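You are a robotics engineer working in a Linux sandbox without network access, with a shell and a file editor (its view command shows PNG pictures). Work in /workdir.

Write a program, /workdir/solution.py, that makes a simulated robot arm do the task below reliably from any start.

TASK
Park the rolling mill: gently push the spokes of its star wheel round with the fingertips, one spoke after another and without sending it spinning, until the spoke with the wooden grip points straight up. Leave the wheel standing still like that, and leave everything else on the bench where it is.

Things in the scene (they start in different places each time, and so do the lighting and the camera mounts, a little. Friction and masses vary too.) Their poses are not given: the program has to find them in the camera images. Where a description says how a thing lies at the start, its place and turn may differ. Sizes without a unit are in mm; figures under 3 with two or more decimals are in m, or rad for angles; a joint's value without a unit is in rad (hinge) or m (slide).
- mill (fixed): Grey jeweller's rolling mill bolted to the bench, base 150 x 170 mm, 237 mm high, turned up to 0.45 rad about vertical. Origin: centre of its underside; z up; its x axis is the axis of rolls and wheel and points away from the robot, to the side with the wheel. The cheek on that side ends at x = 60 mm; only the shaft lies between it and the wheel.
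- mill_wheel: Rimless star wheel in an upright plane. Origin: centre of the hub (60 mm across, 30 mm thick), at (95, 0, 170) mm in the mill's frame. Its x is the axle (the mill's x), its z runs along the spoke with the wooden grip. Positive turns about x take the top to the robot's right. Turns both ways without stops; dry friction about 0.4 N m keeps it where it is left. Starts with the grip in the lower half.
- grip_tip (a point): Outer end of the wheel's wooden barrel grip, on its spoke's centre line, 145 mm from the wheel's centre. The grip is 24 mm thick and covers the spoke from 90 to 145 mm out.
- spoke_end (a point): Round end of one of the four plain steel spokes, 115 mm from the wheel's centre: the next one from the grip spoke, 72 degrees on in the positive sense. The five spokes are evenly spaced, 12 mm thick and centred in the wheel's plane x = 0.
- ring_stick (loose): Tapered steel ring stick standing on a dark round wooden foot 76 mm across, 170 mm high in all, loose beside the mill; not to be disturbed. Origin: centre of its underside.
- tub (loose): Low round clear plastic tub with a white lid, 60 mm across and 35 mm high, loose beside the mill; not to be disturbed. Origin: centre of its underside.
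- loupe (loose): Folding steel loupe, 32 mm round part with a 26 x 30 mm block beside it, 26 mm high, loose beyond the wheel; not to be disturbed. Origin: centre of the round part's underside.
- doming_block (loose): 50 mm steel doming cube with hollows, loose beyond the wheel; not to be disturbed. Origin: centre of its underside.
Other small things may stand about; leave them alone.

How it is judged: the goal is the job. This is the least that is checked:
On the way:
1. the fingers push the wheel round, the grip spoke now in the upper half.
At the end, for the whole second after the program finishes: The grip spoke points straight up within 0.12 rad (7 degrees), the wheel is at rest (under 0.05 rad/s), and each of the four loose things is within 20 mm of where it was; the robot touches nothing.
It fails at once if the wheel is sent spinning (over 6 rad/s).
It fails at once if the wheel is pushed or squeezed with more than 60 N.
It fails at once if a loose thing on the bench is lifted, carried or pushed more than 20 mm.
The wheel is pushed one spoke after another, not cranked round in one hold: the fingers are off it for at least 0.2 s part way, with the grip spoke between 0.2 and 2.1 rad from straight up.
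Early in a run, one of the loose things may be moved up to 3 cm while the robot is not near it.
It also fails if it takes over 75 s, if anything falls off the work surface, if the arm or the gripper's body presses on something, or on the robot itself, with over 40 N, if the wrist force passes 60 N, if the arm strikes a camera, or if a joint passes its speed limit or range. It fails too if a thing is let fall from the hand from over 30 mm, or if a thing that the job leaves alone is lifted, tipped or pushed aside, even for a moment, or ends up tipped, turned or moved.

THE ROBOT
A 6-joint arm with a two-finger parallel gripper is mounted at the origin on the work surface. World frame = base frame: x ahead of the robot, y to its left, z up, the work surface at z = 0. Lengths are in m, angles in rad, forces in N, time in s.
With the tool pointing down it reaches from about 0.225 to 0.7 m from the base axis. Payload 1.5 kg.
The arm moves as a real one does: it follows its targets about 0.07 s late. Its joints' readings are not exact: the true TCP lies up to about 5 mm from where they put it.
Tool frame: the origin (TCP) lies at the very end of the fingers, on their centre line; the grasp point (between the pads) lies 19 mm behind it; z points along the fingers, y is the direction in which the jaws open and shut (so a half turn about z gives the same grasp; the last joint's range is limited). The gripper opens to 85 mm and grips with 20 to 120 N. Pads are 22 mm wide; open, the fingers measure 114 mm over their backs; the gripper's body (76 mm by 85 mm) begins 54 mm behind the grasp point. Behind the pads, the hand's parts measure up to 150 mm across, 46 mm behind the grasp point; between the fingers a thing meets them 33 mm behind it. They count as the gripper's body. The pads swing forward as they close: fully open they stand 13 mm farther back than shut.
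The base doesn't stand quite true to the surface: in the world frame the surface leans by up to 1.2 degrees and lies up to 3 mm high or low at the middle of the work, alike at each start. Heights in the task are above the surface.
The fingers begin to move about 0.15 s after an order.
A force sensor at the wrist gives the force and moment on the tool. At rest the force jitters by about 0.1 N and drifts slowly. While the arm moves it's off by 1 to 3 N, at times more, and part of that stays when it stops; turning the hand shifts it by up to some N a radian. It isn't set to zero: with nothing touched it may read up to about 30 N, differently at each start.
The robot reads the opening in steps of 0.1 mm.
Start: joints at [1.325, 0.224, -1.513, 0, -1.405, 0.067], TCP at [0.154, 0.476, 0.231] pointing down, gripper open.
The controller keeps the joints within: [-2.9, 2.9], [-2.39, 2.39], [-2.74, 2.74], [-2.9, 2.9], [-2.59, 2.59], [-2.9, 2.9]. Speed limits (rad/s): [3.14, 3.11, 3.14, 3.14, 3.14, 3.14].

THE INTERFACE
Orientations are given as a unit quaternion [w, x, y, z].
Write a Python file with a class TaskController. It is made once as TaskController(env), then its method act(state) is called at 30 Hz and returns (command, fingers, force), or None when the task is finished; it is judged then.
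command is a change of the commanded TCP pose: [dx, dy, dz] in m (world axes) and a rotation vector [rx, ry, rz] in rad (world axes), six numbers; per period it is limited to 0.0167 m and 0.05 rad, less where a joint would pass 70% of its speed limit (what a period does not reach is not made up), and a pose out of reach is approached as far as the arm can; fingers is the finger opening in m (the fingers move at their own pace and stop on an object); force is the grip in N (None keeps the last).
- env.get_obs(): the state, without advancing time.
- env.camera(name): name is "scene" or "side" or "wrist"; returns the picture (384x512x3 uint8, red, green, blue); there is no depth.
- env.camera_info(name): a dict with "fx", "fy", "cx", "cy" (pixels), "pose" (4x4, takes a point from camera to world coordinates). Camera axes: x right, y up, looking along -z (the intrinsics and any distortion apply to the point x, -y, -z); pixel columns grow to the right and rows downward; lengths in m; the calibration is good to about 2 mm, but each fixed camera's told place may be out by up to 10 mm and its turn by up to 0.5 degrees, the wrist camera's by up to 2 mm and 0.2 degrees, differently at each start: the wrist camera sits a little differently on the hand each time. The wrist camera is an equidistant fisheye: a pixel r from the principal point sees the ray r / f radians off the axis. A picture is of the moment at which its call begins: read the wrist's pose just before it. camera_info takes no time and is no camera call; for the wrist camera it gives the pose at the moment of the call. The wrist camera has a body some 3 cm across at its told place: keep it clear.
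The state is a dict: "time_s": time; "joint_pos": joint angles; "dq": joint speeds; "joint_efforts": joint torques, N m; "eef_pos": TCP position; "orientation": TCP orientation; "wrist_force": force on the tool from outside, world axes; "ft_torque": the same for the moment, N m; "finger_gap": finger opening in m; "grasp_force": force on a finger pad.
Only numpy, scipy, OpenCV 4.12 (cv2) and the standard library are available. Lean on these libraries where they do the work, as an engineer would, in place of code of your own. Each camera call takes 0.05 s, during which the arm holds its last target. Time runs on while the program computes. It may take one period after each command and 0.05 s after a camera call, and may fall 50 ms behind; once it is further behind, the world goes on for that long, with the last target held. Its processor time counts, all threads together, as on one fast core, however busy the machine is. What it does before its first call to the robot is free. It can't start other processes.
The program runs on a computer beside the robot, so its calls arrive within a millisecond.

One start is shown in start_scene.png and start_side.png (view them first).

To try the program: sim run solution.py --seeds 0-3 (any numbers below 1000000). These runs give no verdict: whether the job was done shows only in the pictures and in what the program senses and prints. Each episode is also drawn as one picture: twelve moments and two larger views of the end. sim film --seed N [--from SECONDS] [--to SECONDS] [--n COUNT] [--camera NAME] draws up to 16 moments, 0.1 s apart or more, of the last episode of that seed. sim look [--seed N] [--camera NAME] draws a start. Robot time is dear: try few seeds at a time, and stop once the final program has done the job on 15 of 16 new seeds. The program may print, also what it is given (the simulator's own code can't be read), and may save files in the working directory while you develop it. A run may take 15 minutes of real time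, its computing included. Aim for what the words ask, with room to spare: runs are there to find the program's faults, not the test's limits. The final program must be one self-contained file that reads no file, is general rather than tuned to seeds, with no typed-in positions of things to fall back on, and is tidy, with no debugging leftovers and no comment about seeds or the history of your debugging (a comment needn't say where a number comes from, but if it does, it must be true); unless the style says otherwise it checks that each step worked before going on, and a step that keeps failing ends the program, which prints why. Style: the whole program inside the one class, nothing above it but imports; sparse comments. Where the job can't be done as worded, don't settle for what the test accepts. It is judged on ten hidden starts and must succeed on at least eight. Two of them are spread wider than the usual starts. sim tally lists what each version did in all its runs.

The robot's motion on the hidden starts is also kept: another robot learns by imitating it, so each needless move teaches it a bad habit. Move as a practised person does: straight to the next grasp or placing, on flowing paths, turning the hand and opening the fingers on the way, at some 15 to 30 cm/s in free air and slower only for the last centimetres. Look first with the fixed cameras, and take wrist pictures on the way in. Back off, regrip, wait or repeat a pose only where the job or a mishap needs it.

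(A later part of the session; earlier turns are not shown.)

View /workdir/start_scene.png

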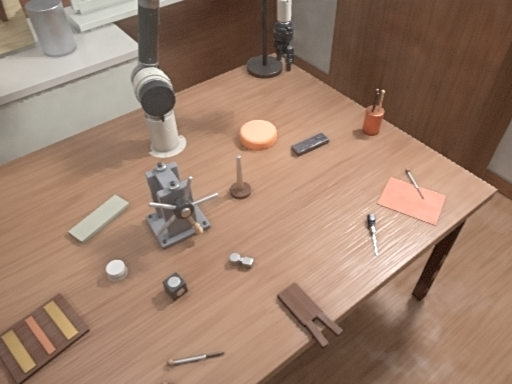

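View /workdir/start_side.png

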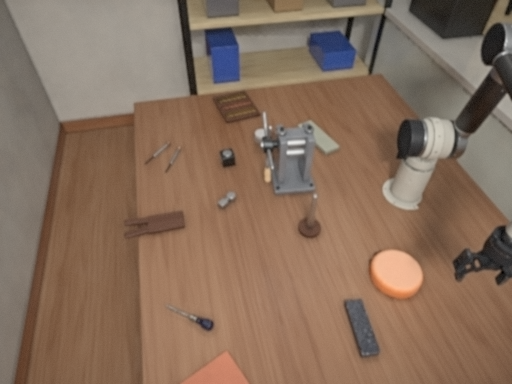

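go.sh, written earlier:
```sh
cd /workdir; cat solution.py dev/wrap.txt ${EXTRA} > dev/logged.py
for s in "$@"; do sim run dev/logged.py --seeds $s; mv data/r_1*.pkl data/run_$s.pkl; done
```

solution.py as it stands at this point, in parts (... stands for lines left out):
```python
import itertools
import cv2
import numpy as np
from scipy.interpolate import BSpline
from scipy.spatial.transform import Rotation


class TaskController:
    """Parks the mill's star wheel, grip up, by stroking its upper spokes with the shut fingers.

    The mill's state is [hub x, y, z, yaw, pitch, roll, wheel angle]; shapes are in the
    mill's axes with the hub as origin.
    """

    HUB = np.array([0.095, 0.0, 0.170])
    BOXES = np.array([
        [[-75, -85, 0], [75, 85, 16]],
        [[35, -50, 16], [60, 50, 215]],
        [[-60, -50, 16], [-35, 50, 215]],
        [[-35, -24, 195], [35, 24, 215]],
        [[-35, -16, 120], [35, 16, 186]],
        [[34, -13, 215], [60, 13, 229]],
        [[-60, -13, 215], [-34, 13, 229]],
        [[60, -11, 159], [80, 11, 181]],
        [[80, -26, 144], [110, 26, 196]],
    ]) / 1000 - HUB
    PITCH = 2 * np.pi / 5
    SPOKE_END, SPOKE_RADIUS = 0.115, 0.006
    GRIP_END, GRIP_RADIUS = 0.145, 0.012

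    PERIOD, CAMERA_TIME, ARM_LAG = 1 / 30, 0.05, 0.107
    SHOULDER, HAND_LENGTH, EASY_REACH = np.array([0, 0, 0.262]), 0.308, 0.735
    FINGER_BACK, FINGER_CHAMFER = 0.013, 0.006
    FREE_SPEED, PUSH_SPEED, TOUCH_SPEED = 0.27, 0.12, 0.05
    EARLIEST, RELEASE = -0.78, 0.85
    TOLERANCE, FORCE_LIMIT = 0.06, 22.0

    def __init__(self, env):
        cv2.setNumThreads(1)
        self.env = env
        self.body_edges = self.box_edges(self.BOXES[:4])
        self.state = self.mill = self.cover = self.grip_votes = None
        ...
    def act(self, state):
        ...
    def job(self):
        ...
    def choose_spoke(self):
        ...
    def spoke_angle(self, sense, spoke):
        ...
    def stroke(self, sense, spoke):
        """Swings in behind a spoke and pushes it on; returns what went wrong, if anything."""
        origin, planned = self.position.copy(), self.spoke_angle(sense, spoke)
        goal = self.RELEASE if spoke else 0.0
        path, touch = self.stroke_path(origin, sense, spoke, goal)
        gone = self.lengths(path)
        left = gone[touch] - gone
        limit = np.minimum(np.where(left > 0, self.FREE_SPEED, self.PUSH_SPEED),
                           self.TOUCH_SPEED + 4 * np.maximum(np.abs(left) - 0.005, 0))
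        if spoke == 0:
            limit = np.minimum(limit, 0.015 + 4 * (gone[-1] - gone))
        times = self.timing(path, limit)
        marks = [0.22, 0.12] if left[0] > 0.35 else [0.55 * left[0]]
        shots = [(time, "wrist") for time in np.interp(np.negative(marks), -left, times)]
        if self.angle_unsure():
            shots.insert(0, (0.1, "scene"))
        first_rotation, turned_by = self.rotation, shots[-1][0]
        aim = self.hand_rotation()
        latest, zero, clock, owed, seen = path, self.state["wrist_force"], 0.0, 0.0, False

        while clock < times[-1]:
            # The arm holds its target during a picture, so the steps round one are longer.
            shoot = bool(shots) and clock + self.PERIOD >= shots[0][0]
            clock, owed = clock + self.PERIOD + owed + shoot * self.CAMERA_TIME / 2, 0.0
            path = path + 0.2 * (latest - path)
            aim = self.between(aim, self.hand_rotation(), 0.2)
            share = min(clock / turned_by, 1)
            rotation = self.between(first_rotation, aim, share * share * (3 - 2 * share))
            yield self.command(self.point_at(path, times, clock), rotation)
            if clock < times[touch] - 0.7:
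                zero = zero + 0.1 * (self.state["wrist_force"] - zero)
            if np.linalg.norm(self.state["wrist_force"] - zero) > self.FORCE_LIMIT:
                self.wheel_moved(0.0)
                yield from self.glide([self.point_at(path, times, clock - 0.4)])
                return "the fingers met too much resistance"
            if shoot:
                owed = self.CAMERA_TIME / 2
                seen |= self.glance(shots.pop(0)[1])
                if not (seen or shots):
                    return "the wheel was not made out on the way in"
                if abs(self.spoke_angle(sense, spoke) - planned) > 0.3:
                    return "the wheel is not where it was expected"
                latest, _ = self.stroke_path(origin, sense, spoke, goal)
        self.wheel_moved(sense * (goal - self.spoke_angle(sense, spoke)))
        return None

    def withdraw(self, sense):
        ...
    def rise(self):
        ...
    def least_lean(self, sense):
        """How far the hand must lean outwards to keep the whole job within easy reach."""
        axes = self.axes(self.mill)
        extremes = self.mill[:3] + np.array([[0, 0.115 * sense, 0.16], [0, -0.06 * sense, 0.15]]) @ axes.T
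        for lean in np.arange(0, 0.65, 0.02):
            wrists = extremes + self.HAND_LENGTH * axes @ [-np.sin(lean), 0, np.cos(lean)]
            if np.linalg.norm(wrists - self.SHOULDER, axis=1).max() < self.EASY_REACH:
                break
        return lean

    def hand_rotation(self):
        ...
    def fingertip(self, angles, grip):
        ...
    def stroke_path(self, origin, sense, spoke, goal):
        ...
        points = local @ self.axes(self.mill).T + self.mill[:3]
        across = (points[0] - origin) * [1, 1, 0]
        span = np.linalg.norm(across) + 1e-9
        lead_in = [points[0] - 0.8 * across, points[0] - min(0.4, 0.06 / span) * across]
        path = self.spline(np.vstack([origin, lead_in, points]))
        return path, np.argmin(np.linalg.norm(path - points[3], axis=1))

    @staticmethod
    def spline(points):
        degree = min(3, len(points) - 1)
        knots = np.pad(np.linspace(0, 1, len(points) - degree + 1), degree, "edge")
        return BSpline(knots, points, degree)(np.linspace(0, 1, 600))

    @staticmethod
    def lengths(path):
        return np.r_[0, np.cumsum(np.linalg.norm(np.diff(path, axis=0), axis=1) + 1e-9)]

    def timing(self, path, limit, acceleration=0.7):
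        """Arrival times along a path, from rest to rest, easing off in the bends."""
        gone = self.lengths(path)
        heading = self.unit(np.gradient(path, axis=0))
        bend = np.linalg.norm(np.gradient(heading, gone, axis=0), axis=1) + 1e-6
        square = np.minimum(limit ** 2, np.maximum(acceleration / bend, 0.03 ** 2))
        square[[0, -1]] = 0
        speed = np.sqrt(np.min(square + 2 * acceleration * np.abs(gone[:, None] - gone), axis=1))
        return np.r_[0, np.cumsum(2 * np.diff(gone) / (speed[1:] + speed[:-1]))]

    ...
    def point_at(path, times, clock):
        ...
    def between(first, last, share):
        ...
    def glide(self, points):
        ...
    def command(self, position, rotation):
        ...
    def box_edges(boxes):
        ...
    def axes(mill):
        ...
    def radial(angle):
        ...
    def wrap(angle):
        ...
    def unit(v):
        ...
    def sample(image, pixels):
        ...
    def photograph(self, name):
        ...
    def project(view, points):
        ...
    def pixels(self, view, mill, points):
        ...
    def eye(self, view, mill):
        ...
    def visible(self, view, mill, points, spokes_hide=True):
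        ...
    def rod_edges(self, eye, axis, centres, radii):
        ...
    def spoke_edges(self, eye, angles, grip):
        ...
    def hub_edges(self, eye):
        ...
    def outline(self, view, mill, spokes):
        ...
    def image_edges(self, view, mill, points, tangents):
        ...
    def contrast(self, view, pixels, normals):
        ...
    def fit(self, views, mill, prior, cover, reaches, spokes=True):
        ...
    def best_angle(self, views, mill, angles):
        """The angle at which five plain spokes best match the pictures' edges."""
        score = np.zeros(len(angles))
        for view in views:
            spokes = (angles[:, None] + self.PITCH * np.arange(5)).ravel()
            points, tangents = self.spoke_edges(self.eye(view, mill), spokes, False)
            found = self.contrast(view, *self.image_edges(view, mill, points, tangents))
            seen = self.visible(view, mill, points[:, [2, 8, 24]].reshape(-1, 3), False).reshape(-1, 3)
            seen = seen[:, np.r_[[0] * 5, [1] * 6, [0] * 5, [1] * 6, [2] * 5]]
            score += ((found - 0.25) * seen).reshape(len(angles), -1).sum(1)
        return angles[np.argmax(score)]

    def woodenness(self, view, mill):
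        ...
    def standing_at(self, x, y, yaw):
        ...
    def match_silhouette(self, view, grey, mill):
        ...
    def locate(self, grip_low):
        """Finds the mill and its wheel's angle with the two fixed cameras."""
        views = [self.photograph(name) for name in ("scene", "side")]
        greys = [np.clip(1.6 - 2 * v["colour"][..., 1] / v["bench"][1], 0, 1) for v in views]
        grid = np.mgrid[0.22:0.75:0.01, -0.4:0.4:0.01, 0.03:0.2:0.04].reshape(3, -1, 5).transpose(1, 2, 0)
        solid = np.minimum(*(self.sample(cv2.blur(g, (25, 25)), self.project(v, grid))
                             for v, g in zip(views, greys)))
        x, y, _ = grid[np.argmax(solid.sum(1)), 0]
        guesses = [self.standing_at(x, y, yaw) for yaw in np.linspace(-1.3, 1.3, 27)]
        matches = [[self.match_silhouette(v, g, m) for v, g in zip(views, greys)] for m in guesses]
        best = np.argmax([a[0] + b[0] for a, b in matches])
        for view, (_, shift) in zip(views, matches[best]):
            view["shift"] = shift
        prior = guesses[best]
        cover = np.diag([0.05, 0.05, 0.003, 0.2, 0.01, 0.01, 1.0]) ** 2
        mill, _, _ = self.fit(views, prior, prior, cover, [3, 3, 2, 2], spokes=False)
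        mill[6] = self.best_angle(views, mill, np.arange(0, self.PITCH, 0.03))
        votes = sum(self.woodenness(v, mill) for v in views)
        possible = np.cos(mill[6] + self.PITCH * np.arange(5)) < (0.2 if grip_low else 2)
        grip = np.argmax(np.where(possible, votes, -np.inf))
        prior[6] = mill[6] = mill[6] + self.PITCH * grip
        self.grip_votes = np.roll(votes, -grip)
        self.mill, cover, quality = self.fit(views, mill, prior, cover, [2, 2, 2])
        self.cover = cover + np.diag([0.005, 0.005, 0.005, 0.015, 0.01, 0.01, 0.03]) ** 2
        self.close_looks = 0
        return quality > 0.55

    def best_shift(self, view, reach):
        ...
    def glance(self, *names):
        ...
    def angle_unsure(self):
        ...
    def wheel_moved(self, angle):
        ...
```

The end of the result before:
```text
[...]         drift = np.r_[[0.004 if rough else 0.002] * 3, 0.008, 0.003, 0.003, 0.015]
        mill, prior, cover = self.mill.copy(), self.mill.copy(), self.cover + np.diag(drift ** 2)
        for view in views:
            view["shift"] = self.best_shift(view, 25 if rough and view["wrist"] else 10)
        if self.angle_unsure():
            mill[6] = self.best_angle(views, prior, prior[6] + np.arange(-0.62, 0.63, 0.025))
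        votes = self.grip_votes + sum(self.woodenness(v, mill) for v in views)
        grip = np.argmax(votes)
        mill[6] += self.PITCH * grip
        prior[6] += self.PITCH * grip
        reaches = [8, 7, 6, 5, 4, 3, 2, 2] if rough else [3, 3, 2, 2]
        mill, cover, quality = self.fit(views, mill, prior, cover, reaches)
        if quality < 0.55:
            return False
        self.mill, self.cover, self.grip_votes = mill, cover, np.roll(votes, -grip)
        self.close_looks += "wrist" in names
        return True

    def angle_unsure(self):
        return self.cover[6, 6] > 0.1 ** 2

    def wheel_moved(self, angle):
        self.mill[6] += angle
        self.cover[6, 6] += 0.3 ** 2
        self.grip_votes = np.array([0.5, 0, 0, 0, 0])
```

```bash
cd /workdir; python3 - <<'E'
import re
s=open('solution.py').read()
def rep(a,b):
    global s
    assert s.count(a)==1,a
    s=s.replace(a,b)
rep('''    mill's axes with the hub as origin.
''','''    mill's axes with the hub as origin. Spokes are counted from the grip in the sense of turning.
''')
rep("    BOXES = np","    # Base, two cheeks, bridge, rolls, two screws, shaft and hub.\n    BOXES = np")
rep("    EARLIEST, RELEASE = -0.78, 0.85\n","    # A plain spoke is taken no earlier, and let go no later, than these angles past the top.\n    EARLIEST, RELEASE = -0.78, 0.85\n")
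i=s.index("        gone = self.lengths(path)\n        left"); j=s.index("        first_rotation, turned_by")
body=s[i:j]
s=s[:i]+"        times, shots = self.stroke_schedule(path, touch, last=spoke == 0)\n"+s[j:]
rep("    @staticmethod\n    def spline",'''    def stroke_schedule(self, path, touch, last):
        """Arrival times along a stroke, and when to take which picture on the way in."""
'''+body.replace("if spoke == 0:","if last:")+'''        return times, shots

    @staticmethod
    def spline''')
rep('''        extremes = self.mill[:3] + np.array([[0, 0.115 * sense, 0.16], [0, -0.06 * sense, 0.15]]) @ axes.T
''','''        extremes = self.mill[:3] + [[0, 0.115 * sense, 0.16], [0, -0.06 * sense, 0.15]] @ axes.T
''')
rep('''            seen = self.visible(view, mill, points[:, [2, 8, 24]].reshape(-1, 3), False).reshape(-1, 3)
            seen = seen[:, np.r_[[0] * 5, [1] * 6, [0] * 5, [1] * 6, [2] * 5]]
''','''            inner_outer_end = points[:, [2, 8, 24]].reshape(-1, 3)
            seen = self.visible(view, mill, inner_outer_end, spokes_hide=False).reshape(-1, 3)
            seen = seen[:, np.repeat([0, 1, 0, 1, 2], [5, 6, 5, 6, 5])]
''')
rep('''        grid = np.mgrid[0.22:0.75:0.01, -0.4:0.4:0.01, 0.03:0.2:0.04].reshape(3, -1, 5).transpose(1, 2, 0)
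''','''        workspace = np.mgrid[0.22:0.75:0.01, -0.4:0.4:0.01, 0.03:0.2:0.04]
        grid = workspace.reshape(3, -1, workspace.shape[-1]).transpose(1, 2, 0)
''')
s=re.sub(r'\bcover\b','cov',s)
open('solution.py','w').write(s)
E
sed -i 's/c\.cover/c.cov/g' dev/*.py
cat > dev/x1.txt <<'E'
Logged = TaskController
class TaskController(Logged):
    n=0
    def locate(s,grip_low):
        r=super().locate(grip_low)
        if grip_low:
            s.mill[6]+=s.PITCH; s.grip_votes=np.array([.3,0,0,0,0])
        return r
    def fingertip(s,angles,grip):
        p=super().fingertip(angles,grip)
        if grip and s.n==0: p[:,0]+=np.linspace(0,.016,len(p))
        return p
    def withdraw(s,sense):
        s.n+=1
        return (yield from super().withdraw(sense))
E
cat > dev/x2.txt <<'E'
Logged = TaskController
class TaskController(Logged):
    n=0; w=0
    def stroke(s,sense,spoke):
        s.n+=1
        return (yield from super().stroke(sense,spoke))
    def fingertip(s,angles,grip):
        p=super().fingertip(angles,grip)
        if s.n==1: p[:,1]+=.035
        if grip and s.w==0: p[:,0]-=np.linspace(0,.014,len(p))
        return p
    def withdraw(s,sense):
        s.w+=1
        return (yield from super().withdraw(sense))
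E
EXTRA=dev/x1.txt bash dev/go.sh 5| grep -v 'drawn\|1 run'; EXTRA=dev/x2.txt bash dev/go.sh 20| grep -v 'drawn\|1 run';  bash dev/go.sh 19| grep -v 'drawn\|1 run'
```

```text
seed 5: ran (19.42 s)
  peaks (forces smoothed over 0.04 s; joint_speed as a share of its limit): {'wrist_N': 8.01, 'joint_speed': 0.25}
  printed:
    0.00 2 xyz [599.  -10.  169.3] ang [-0.439  0.003 -0.002  0.   ] pred 0.000 q 0.84 wood [-0.5 -0.6  0.8 -0.5 -0.7] [-1.3  0.3]
    0.00 2 xyz [598.6  -9.2 169.3] ang [-4.480e-01  2.000e-03 -2.000e-03  2.505e+00] pred 2.513 q 0.93 wood [ 0.8 -0.5 -0.7 -0.5 -0.6] [-1.6  0.7]
    2.13 1 xyz [601.9 -16.3 163.1] ang [-0.444  0.017 -0.006  3.761] pred 3.762 q 0.77 wood [ 0.  -0.4 -0.2 -0.2  0. ] [-0.1  0.5]
    2.48 1 xyz [600.6 -15.4 160.9] ang [-0.447  0.017 -0.006  3.767] pred 3.761 q 0.79 wood [ 0.  -0.4 -0.3 -0.2  0. ] [-0.3  0.1]
    4.43 1 xyz [600.5 -15.2 161. ] ang [-4.45e-01  1.70e-02 -7.00e-03  9.70e+00] pred 9.646 q 0.78 wood [ 0.6 -0.3 -0.  -0.3 -0.3] [-0.2 -2. ]
    Mishap: the wheel is not where it was expected.
    5.48 3 xyz [600.6 -12.4 160.3] ang [-4.420e-01  1.800e-02 -6.000e-03  9.696e+00] pred 9.700 q 0.90 wood [ 1.4 -0.8 -0.4 -1.  -0.6] [-0.3  1. ]
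    6.20 1 xyz [599.7 -13.6 160.8] ang [-4.480e-01  1.800e-02 -6.000e-03  9.701e+00] pred 9.696 q 0.84 wood [ 0.4 -0.4  0.  -0.3  0. ] [0.3 0.4]
    8.45 1 xyz [599.5 -13.4 160.9] ang [-4.4500e-01  1.8000e-02 -7.0000e-03  1.0941e+01] pred 10.903 q 0.78 wood [ 0.8 -0.3 -0.1 -0.3 -0.1] [-0.7 -1.7]
    9.00 1 xyz [599.9 -13.4 162.3] ang [-4.5000e-01  1.9000e-02 -7.0000e-03  1.0949e+01] pred 10.941 q 0.80 wood [ 1.  -0.2 -0.3 -0.2  0. ] [-0.1  0.1]
    11.35 1 xyz [599.7 -13.2 162.2] ang [-4.4700e-01  1.8000e-02 -7.0000e-03  1.2192e+01] pred 12.160 q 0.80 wood [ 1.   0.  -0.3 -0.3 -0.3] [-0.8 -1.3]
    11.97 1 xyz [600.1 -13.  162. ] ang [-4.4600e-01  1.9000e-02 -8.0000e-03  1.2186e+01] pred 12.192 q 0.85 wood [ 1.  -0.3 -0.   0.  -0.4] [0.1 0.1]
    14.82 2 xyz [599.5 -14.7 161.8] ang [-4.460e-01  1.900e-02 -9.000e-03  1.269e+01] pred 12.566 q 0.92 wood [ 1.9 -0.6 -0.2 -0.5 -0.7] [ 0.1 -0.1]
    Mishap: the grip stands +0.12 rad from straight up.
    15.25 3 xyz [599.4 -15.2 161.8] ang [-4.450e-01  1.600e-02 -9.000e-03  1.269e+01] pred 12.690 q 0.93 wood [ 2.6 -0.7 -0.2 -0.9 -0.9] [-0.4 -0. ]
    15.93 1 xyz [600.1 -13.9 161. ] ang [-4.4300e-01  1.8000e-02 -8.0000e-03  1.2689e+01] pred 12.690 q 0.85 wood [ 0.2 -0.3  0.   0.  -0.4] [-0.6  0.4]
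    18.02 2 xyz [600.1 -12.7 160.2] ang [-4.4600e-01  1.8000e-02 -8.0000e-03  1.2563e+01] pred 12.566 q 0.93 wood [ 1.7 -0.7 -0.3 -0.3 -0.6] [-0.7  0.4]
    Parked: the grip is -0.004 rad from straight up.
    lean 0.12 cpu [0.148 0.098 0.091 0.071 0.063 0.055 0.05  0.042 0.035]
seed 20: ran (18.12 s)
  peaks (forces smoothed over 0.04 s; joint_speed as a share of its limit): {'wrist_N': 6.4, 'joint_speed': 0.22}
  printed:
    0.00 2 xyz [529.1  88.2 169.6] ang [-0.133  0.008  0.002  0.   ] pred 0.000 q 0.84 wood [ 0.1 -0.8 -0.4  0.7 -0.3] [ 0.1 -0.9]
    0.00 2 xyz [528.5  89.3 169.7] ang [-1.280e-01  9.000e-03  3.000e-03  3.446e+00] pred 3.443 q 0.90 wood [ 1.9 -0.7 -0.5 -0.8 -0.4] [-0.1 -0.5]
    1.50 1 xyz [520.7  88.2 164.5] ang [-1.260e-01  1.600e-02 -1.000e-03  3.459e+00] pred 3.446 q 0.88 wood [ 1.  -0.4 -0.4  0.  -0.3] [-0.1  0.4]
    1.85 1 xyz [519.7  88.6 164.1] ang [-0.122  0.018 -0.     3.458] pred 3.459 q 0.89 wood [ 0.  -0.4 -0.4 -0.2  0. ] [-0.1  0.6]
    4.07 1 xyz [519.7  88.9 164. ] ang [-0.123  0.018  0.     9.725] pred 9.646 q 0.85 wood [ 0.9 -0.4 -0.1 -0.4 -0.4] [ 1.7 -0.4]
    Mishap: the wheel is not where it was expected.
    4.92 3 xyz [518.4  91.  165. ] ang [-0.123  0.02   0.     9.739] pred 9.725 q 0.88 wood [ 1.9 -1.1 -0.7 -1.1 -0.7] [-0.9  1.1]
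    5.60 1 xyz [518.5  90.7 166.2] ang [-0.125  0.022  0.     9.745] pred 9.739 q 0.79 wood [ 0.7 -0.4 -0.1 -0.4 -0.1] [0.  0.5]
    7.82 1 xyz [518.5  90.9 166.1] ang [-0.125  0.021 -0.    10.914] pred 10.903 q 0.85 wood [ 1.  -0.1 -0.4 -0.4 -0.3] [1.8 0.5]
    8.37 1 xyz [518.5  91.1 167.7] ang [-0.125  0.022 -0.    10.92 ] pred 10.914 q 0.79 wood [ 1.  -0.3 -0.4 -0.3  0. ] [-0.1  0.3]
    10.72 1 xyz [518.5  91.3 167.5] ang [-0.124  0.021  0.    12.151] pred 12.160 q 0.84 wood [ 1.  -0.4 -0.4 -0.3 -0.4] [1.5 1. ]
    11.33 1 xyz [518.3  91.1 167.1] ang [-0.125  0.021 -0.    12.158] pred 12.151 q 0.72 wood [ 0.9 -0.4 -0.3  0.  -0.4] [-0. -0.]
    13.95 2 xyz [518.6  90.2 166.5] ang [-0.125  0.023 -0.    12.463] pred 12.566 q 0.85 wood [ 2.  -0.7 -0.4 -0.  -0.8] [0.2 0.4]
    Mishap: the grip stands -0.10 rad from straight up.
    14.35 3 xyz [518.8  89.8 166.1] ang [-1.2600e-01  2.2000e-02 -1.0000e-03  1.2462e+01] pred 12.463 q 0.88 wood [ 3.  -1.1 -0.4 -0.4 -1.1] [0.1 0.4]
    15.00 1 xyz [518.6  89.9 165.8] ang [-1.2400e-01  2.4000e-02 -1.0000e-03  1.2461e+01] pred 12.462 q 0.78 wood [ 1.  -0.4  0.  -0.  -0.4] [-0.1  0.6]
    16.72 2 xyz [518.4  90.3 165.7] ang [-0.123  0.024 -0.    12.574] pred 12.566 q 0.88 wood [ 2.  -0.7 -0.4 -0.4 -0.7] [0.2 0.4]
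    Parked: the grip is +0.008 rad from straight up.
    lean 0.0 cpu [0.166 0.118 0.109 0.086 0.066 0.059 0.048 0.046 0.043]
seed 19: ran (9.97 s)
  peaks (forces smoothed over 0.04 s; joint_speed as a share of its limit): {'wrist_N': 6.75, 'joint_speed': 0.24}
  printed:
    0.00 2 xyz [640.4  86.3 169.5] ang [-0.437  0.007 -0.003  0.   ] pred 0.000 q 0.78 wood [-0.4  0.1 -0.4 -0.3  0. ] [-1.8 -3.2]
    0.00 2 xyz [641.9  89.4 169.1] ang [-0.432  0.007 -0.004  1.988] pred 1.977 q 0.89 wood [ 0.9  0.  -0.6 -0.4 -0.7] [-2.4 -3. ]
    2.23 1 xyz [641.3  79.9 161.8] ang [-0.443  0.003 -0.012  1.994] pred 1.988 q 0.72 wood [ 1.   0.  -0.3  0.  -0.3] [ 0.7 -0.1]
    2.62 1 xyz [641.   82.7 162. ] ang [-0.435  0.004 -0.014  1.989] pred 1.994 q 0.68 wood [ 0.9  0.   0.  -0.4 -0.4] [0.2 0.4]
    5.23 1 xyz [640.1  82.8 161.9] ang [-0.443  0.004 -0.013  0.368] pred 0.407 q 0.85 wood [ 0.8 -0.4 -0.1  0.  -0. ] [-0.7 -4.2]
    5.85 1 xyz [638.3  80.7 162.2] ang [-0.444  0.01  -0.012  0.373] pred 0.368 q 0.86 wood [ 0.8 -0.4  0.  -0.4 -0.4] [0.4 1.5]
    8.57 2 xyz [638.4  83.1 161.3] ang [-0.442  0.012 -0.011  0.005] pred 0.000 q 0.82 wood [ 1.5 -0.7 -0.2 -0.1 -0.6] [-0.8  0.7]
    Parked: the grip is +0.005 rad from straight up.
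    lean 0.2 cpu [0.142 0.056 0.033 0.029 0.023 0.021 0.003 0.002 0.002]
```

```bash
cd /workdir; sim run solution.py --seeds 100-103; sim run solution.py --seeds 104-107
```

```text
seed 100: ran (9.37 s)
  peaks (forces smoothed over 0.04 s; joint_speed as a share of its limit): {'wrist_N': 6.19, 'joint_speed': 0.21}
  printed:
    Parked: the grip is -0.027 rad from straight up.
seed 101: ran (12.55 s, 0.05 s of it while the program computed)
  peaks (forces smoothed over 0.04 s; joint_speed as a share of its limit): {'wrist_N': 6.95, 'joint_speed': 0.3}
  printed:
    Parked: the grip is -0.015 rad from straight up.
seed 102: ran (11.73 s)
  peaks (forces smoothed over 0.04 s; joint_speed as a share of its limit): {'wrist_N': 7.1, 'joint_speed': 0.24}
  printed:
    Parked: the grip is +0.003 rad from straight up.
seed 103: ran (10.33 s)
  peaks (forces smoothed over 0.04 s; joint_speed as a share of its limit): {'wrist_N': 6.76, 'joint_speed': 0.31}
  printed:
    Parked: the grip is -0.050 rad from straight up.
seed 100 drawn, picture: /workdir/pics/film_48_100.png
seed 101 drawn, picture: /workdir/pics/film_48_101.png
seed 102 drawn, picture: /workdir/pics/film_48_102.png
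seed 103 drawn, picture: /workdir/pics/film_48_103.png
4 run
seed 104: ran (11.92 s, 0.06 s of it while the program computed)
  peaks (forces smoothed over 0.04 s; joint_speed as a share of its limit): {'wrist_N': 6.72, 'joint_speed': 0.22}
  printed:
    Parked: the grip is +0.010 rad from straight up.
seed 105: ran (11.97 s)
  peaks (forces smoothed over 0.04 s; joint_speed as a share of its limit): {'wrist_N': 8.82, 'joint_speed': 0.21}
  printed:
    Parked: the grip is +0.005 rad from straight up.
seed 106: ran (12.63 s)
  peaks (forces smoothed over 0.04 s; joint_speed as a share of its limit): {'wrist_N': 6.8, 'joint_speed': 0.3}
  printed:
    Parked: the grip is +0.011 rad from straight up.
seed 107: ran (9.37 s)
  peaks (forces smoothed over 0.04 s; joint_speed as a share of its limit): {'wrist_N': 6.97, 'joint_speed': 0.22}
  printed:
    Parked: the grip is +0.003 rad from straight up.
seed 104 drawn, picture: /workdir/pics/film_52_104.png
seed 105 drawn, picture: /workdir/pics/film_52_105.png
seed 106 drawn, picture: /workdir/pics/film_52_106.png
seed 107 drawn, picture: /workdir/pics/film_52_107.png
4 run
```

View /workdir/pics/film_48_103.png

```bash
cd /workdir; sim run solution.py --seeds 108-111; sim run solution.py --seeds 112-115
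```

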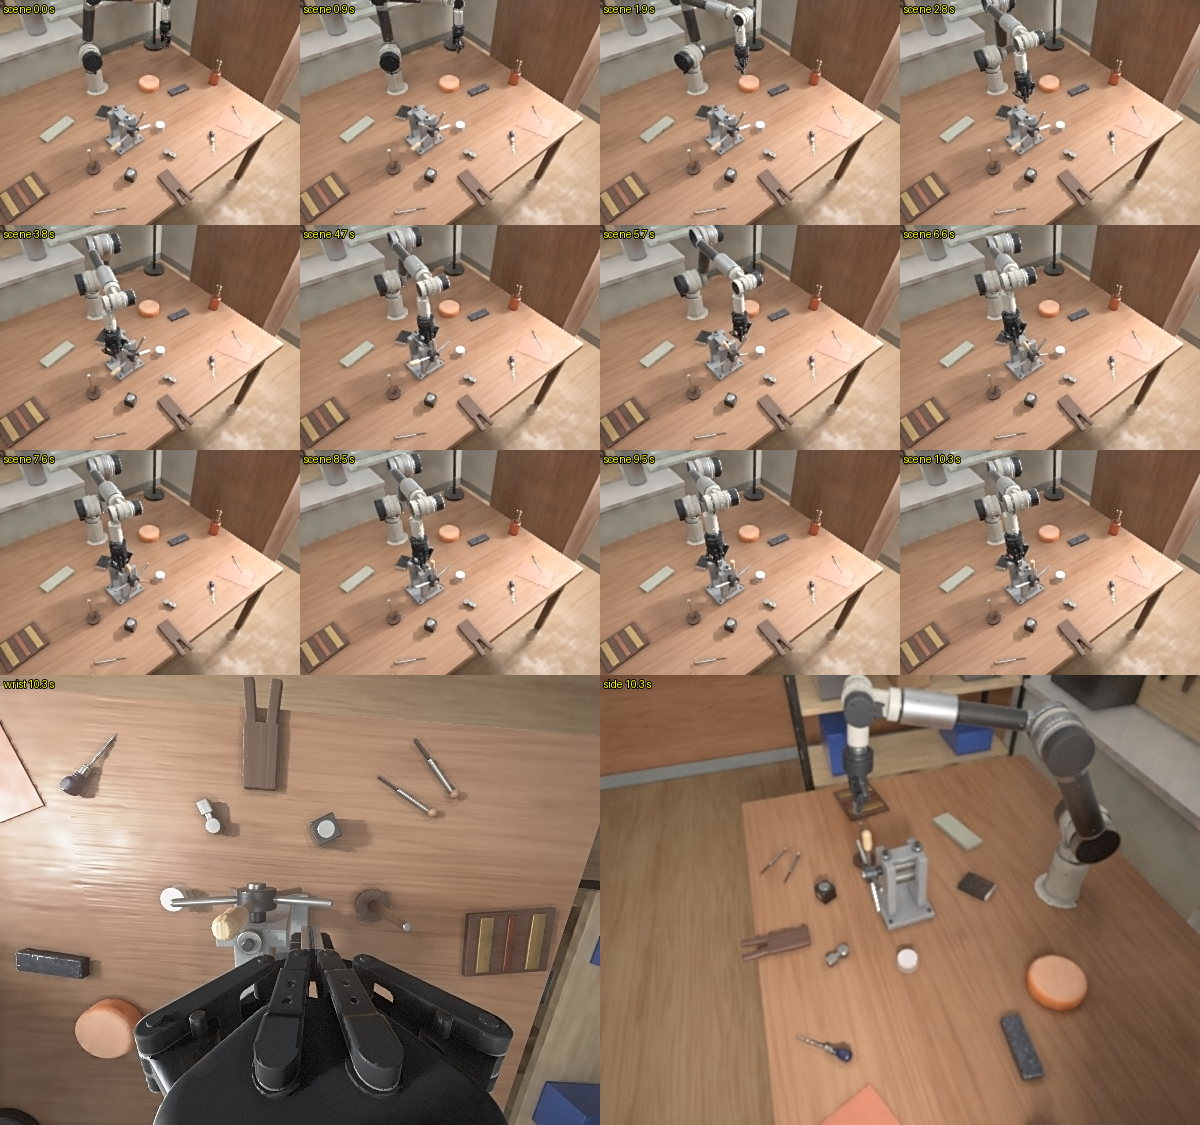

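```text
seed 108: ran (12.03 s)
  peaks (forces smoothed over 0.04 s; joint_speed as a share of its limit): {'wrist_N': 7.65, 'joint_speed': 0.22}
  printed:
    Parked: the grip is -0.005 rad from straight up.
seed 109: ran (11.5 s)
  peaks (forces smoothed over 0.04 s; joint_speed as a share of its limit): {'wrist_N': 7.55, 'joint_speed': 0.25}
  printed:
    Parked: the grip is +0.028 rad from straight up.
seed 110: ran (11.7 s)
  peaks (forces smoothed over 0.04 s; joint_speed as a share of its limit): {'wrist_N': 7.59, 'joint_speed': 0.25}
  printed:
    Parked: the grip is -0.008 rad from straight up.
seed 111: ran (12.8 s)
  peaks (forces smoothed over 0.04 s; joint_speed as a share of its limit): {'wrist_N': 7.05, 'joint_speed': 0.24}
  printed:
    Parked: the grip is +0.004 rad from straight up.
seed 108 drawn, picture: /workdir/pics/film_56_108.png
seed 109 drawn, picture: /workdir/pics/film_56_109.png
seed 110 drawn, picture: /workdir/pics/film_56_110.png
seed 111 drawn, picture: /workdir/pics/film_56_111.png
4 run
seed 112: ran (12.12 s, 0.05 s of it while the program computed)
  peaks (forces smoothed over 0.04 s; joint_speed as a share of its limit): {'wrist_N': 8.17, 'joint_speed': 0.24}
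  printed:
    Parked: the grip is +0.039 rad from straight up.
seed 113: ran (12.1 s)
  peaks (forces smoothed over 0.04 s; joint_speed as a share of its limit): {'wrist_N': 6.87, 'joint_speed': 0.29}
  printed:
    Parked: the grip is -0.001 rad from straight up.
seed 114: ran (11.97 s)
  peaks (forces smoothed over 0.04 s; joint_speed as a share of its limit): {'wrist_N': 7.27, 'joint_speed': 0.23}
  printed:
    Parked: the grip is -0.007 rad from straight up.
seed 115: ran (12.5 s)
  peaks (forces smoothed over 0.04 s; joint_speed as a share of its limit): {'wrist_N': 9.62, 'joint_speed': 0.21}
  printed:
    Parked: the grip is +0.003 rad from straight up.
seed 112 drawn, picture: /workdir/pics/film_60_112.png
seed 113 drawn, picture: /workdir/pics/film_60_113.png
seed 114 drawn, picture: /workdir/pics/film_60_114.png
seed 115 drawn, picture: /workdir/pics/film_60_115.png
4 run
```

```bash
cd /workdir; python3 - <<'E'
import subprocess,cv2,numpy as np,glob
o=[];d=[]
for s in range(100,116):
    f=cv2.imread(glob.glob(f'pics/film_*_{s}.png')[0])
    o.append(cv2.putText(f[800:1030,110:490].copy(),str(s),(5,20),0,.7,(0,255,255),2))
    a,b=f[:225,:300],f[450:675,900:]
    d.append(cv2.putText(cv2.resize(np.hstack([a[70:210,70:210],b[70:210,70:210]]),None,fx=1.55,fy=1.55,interpolation=cv2.INTER_CUBIC),str(s),(5,20),0,.7,(0,255,255),2))
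for n,x in(('o',o),('z',d)): cv2.imwrite(f'pics/{n}.png',np.vstack([np.hstack(x[i:i+4]) for i in range(0,16,4)]))
E
sim tally solution.py; sim film --seed 112 --from 2.5 --to 12 --n 16 --camera scene
```

View /workdir/pics/o.png

View /workdir/pics/z.png

```text
version 1, dev/grab.py: 2 runs, on seeds 0-1; peak wrist force 0 N, highest fall 0 mm, largest shift of a thing to be left alone 0 mm
version 2, dev/fly.py: 2 runs, on seeds 0-1; peak wrist force 3 N, highest fall 0 mm, largest shift of a thing to be left alone 0 mm
version 3, dev/grab.py: 24 runs, on seeds 0-23; peak wrist force 0 N, highest fall 0 mm, largest shift of a thing to be left alone 0 mm
version 4, dev/logged.py: 2 runs, on seeds 1,14; peak wrist force 25 N, highest fall 0 mm, largest shift of a thing to be left alone 0 mm
version 5, dev/logged.py: 3 runs, on seeds 0,6,14; peak wrist force 7 N, highest fall 0 mm, largest shift of a thing to be left alone 0 mm
version 6, dev/logged.py: 4 runs, on seeds 2-3,7-8; peak wrist force 16 N, highest fall 0 mm, largest shift of a thing to be left alone 0 mm
version 7, dev/logged.py: 4 runs, on seeds 2,6,14,17; peak wrist force 15 N, highest fall 0 mm, largest shift of a thing to be left alone 0 mm
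version 8, dev/logged.py: 1 runs, on seeds 5; peak wrist force 8 N, highest fall 0 mm, largest shift of a thing to be left alone 0 mm
version 9, dev/logged.py: 1 runs, on seeds 20; peak wrist force 6 N, highest fall 0 mm, largest shift of a thing to be left alone 0 mm
version 10, dev/logged.py: 1 runs, on seeds 19; peak wrist force 7 N, highest fall 0 mm, largest shift of a thing to be left alone 0 mm
version 11, solution.py as it stands: 16 runs, on seeds 100-115; peak wrist force 10 N, highest fall 0 mm, largest shift of a thing to be left alone 0 mm
picture: /workdir/pics/part_1_112.png
```

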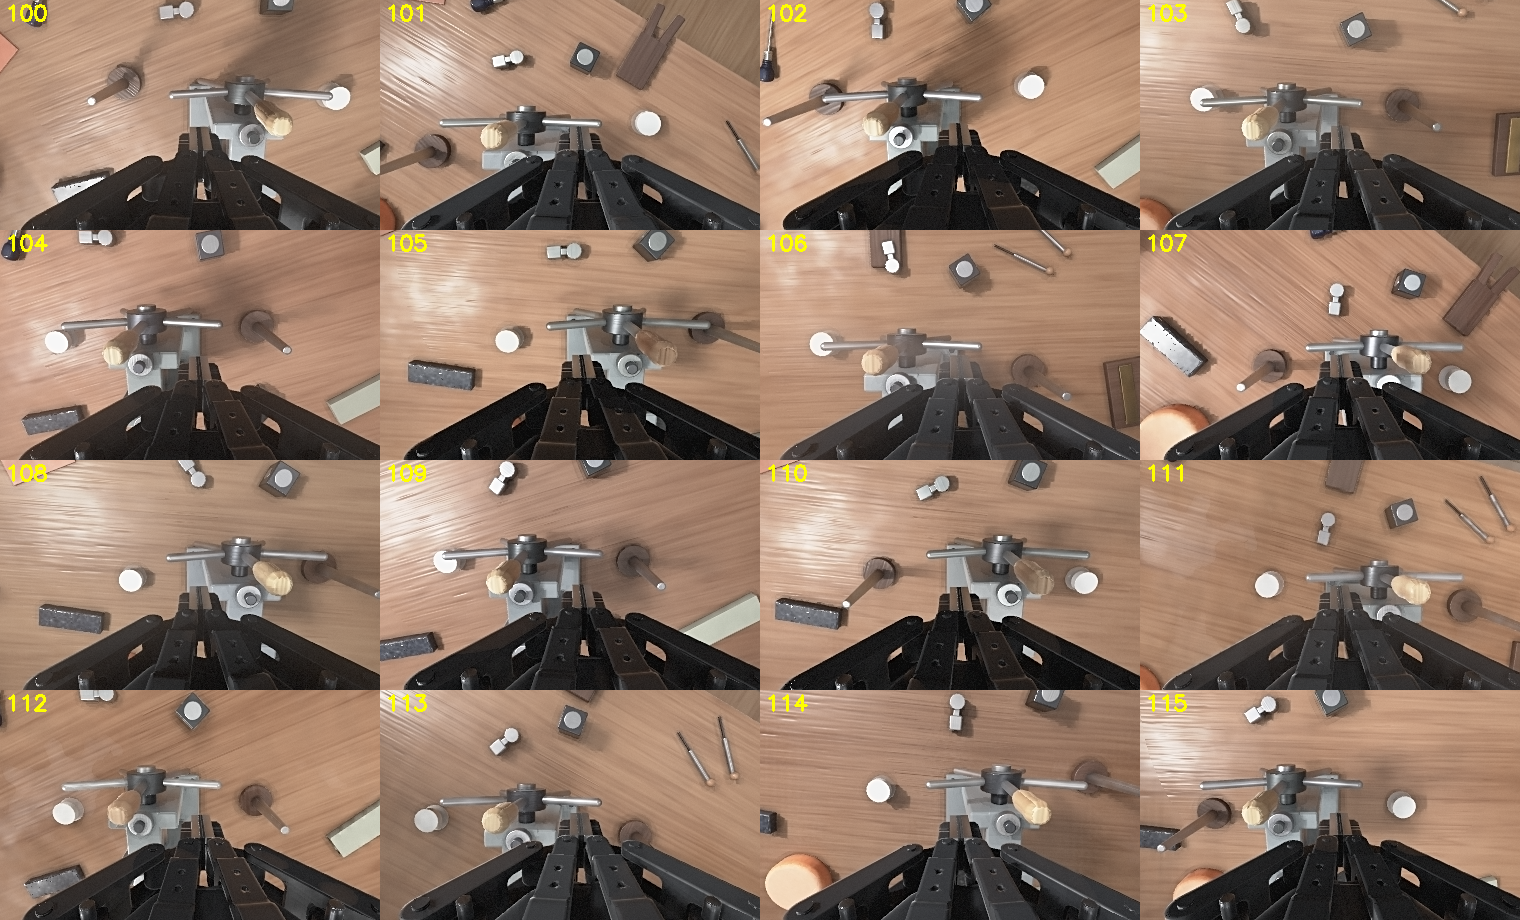

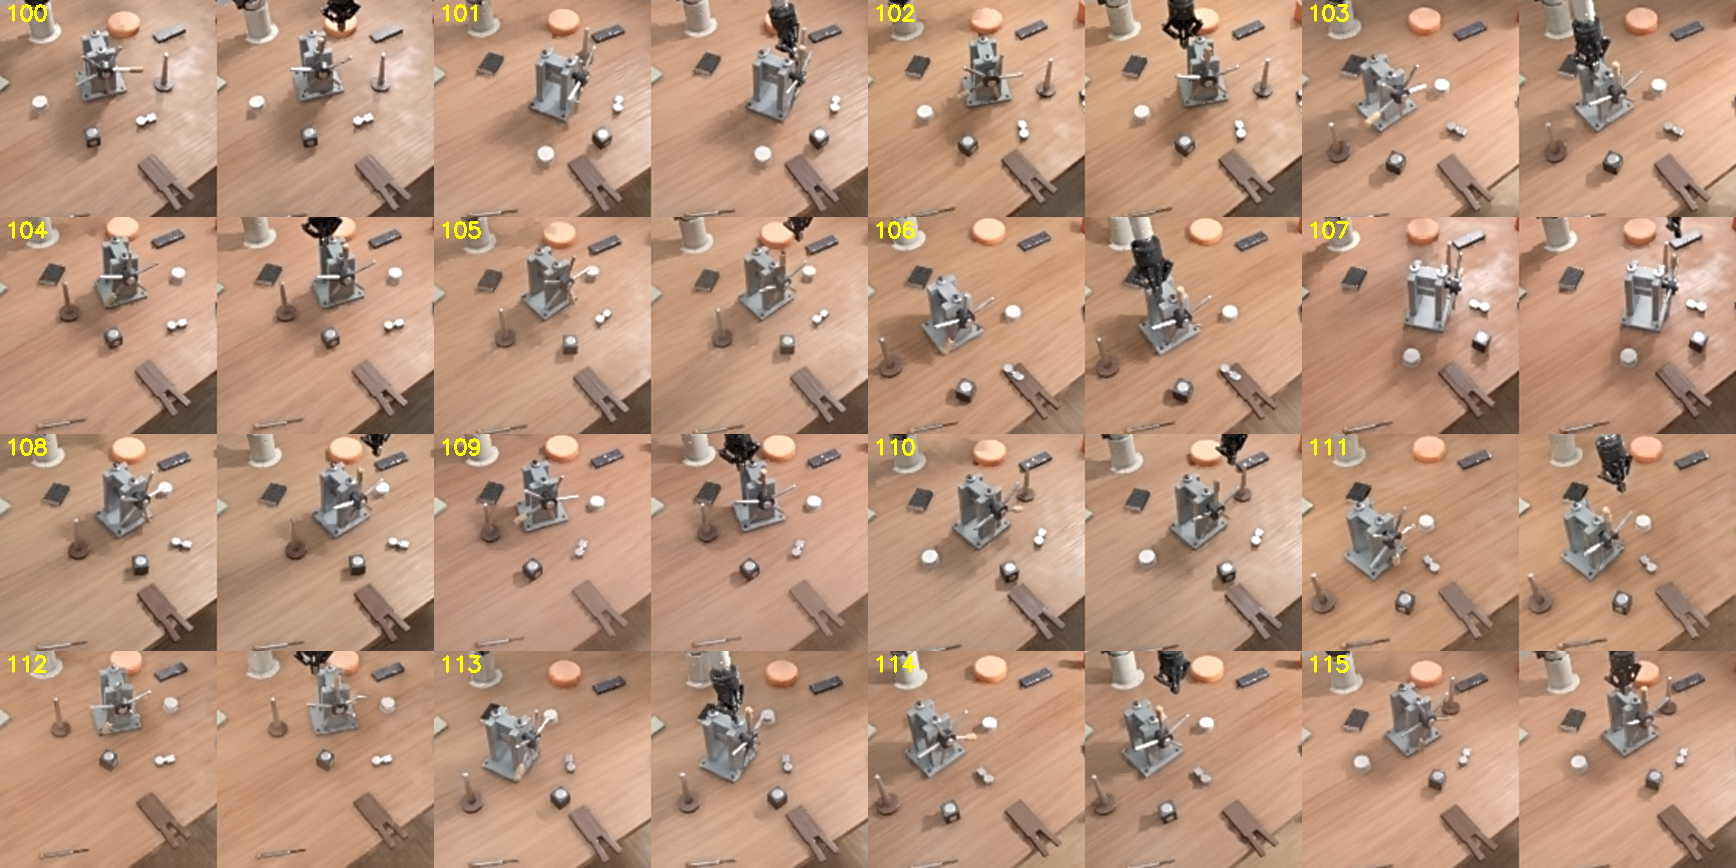

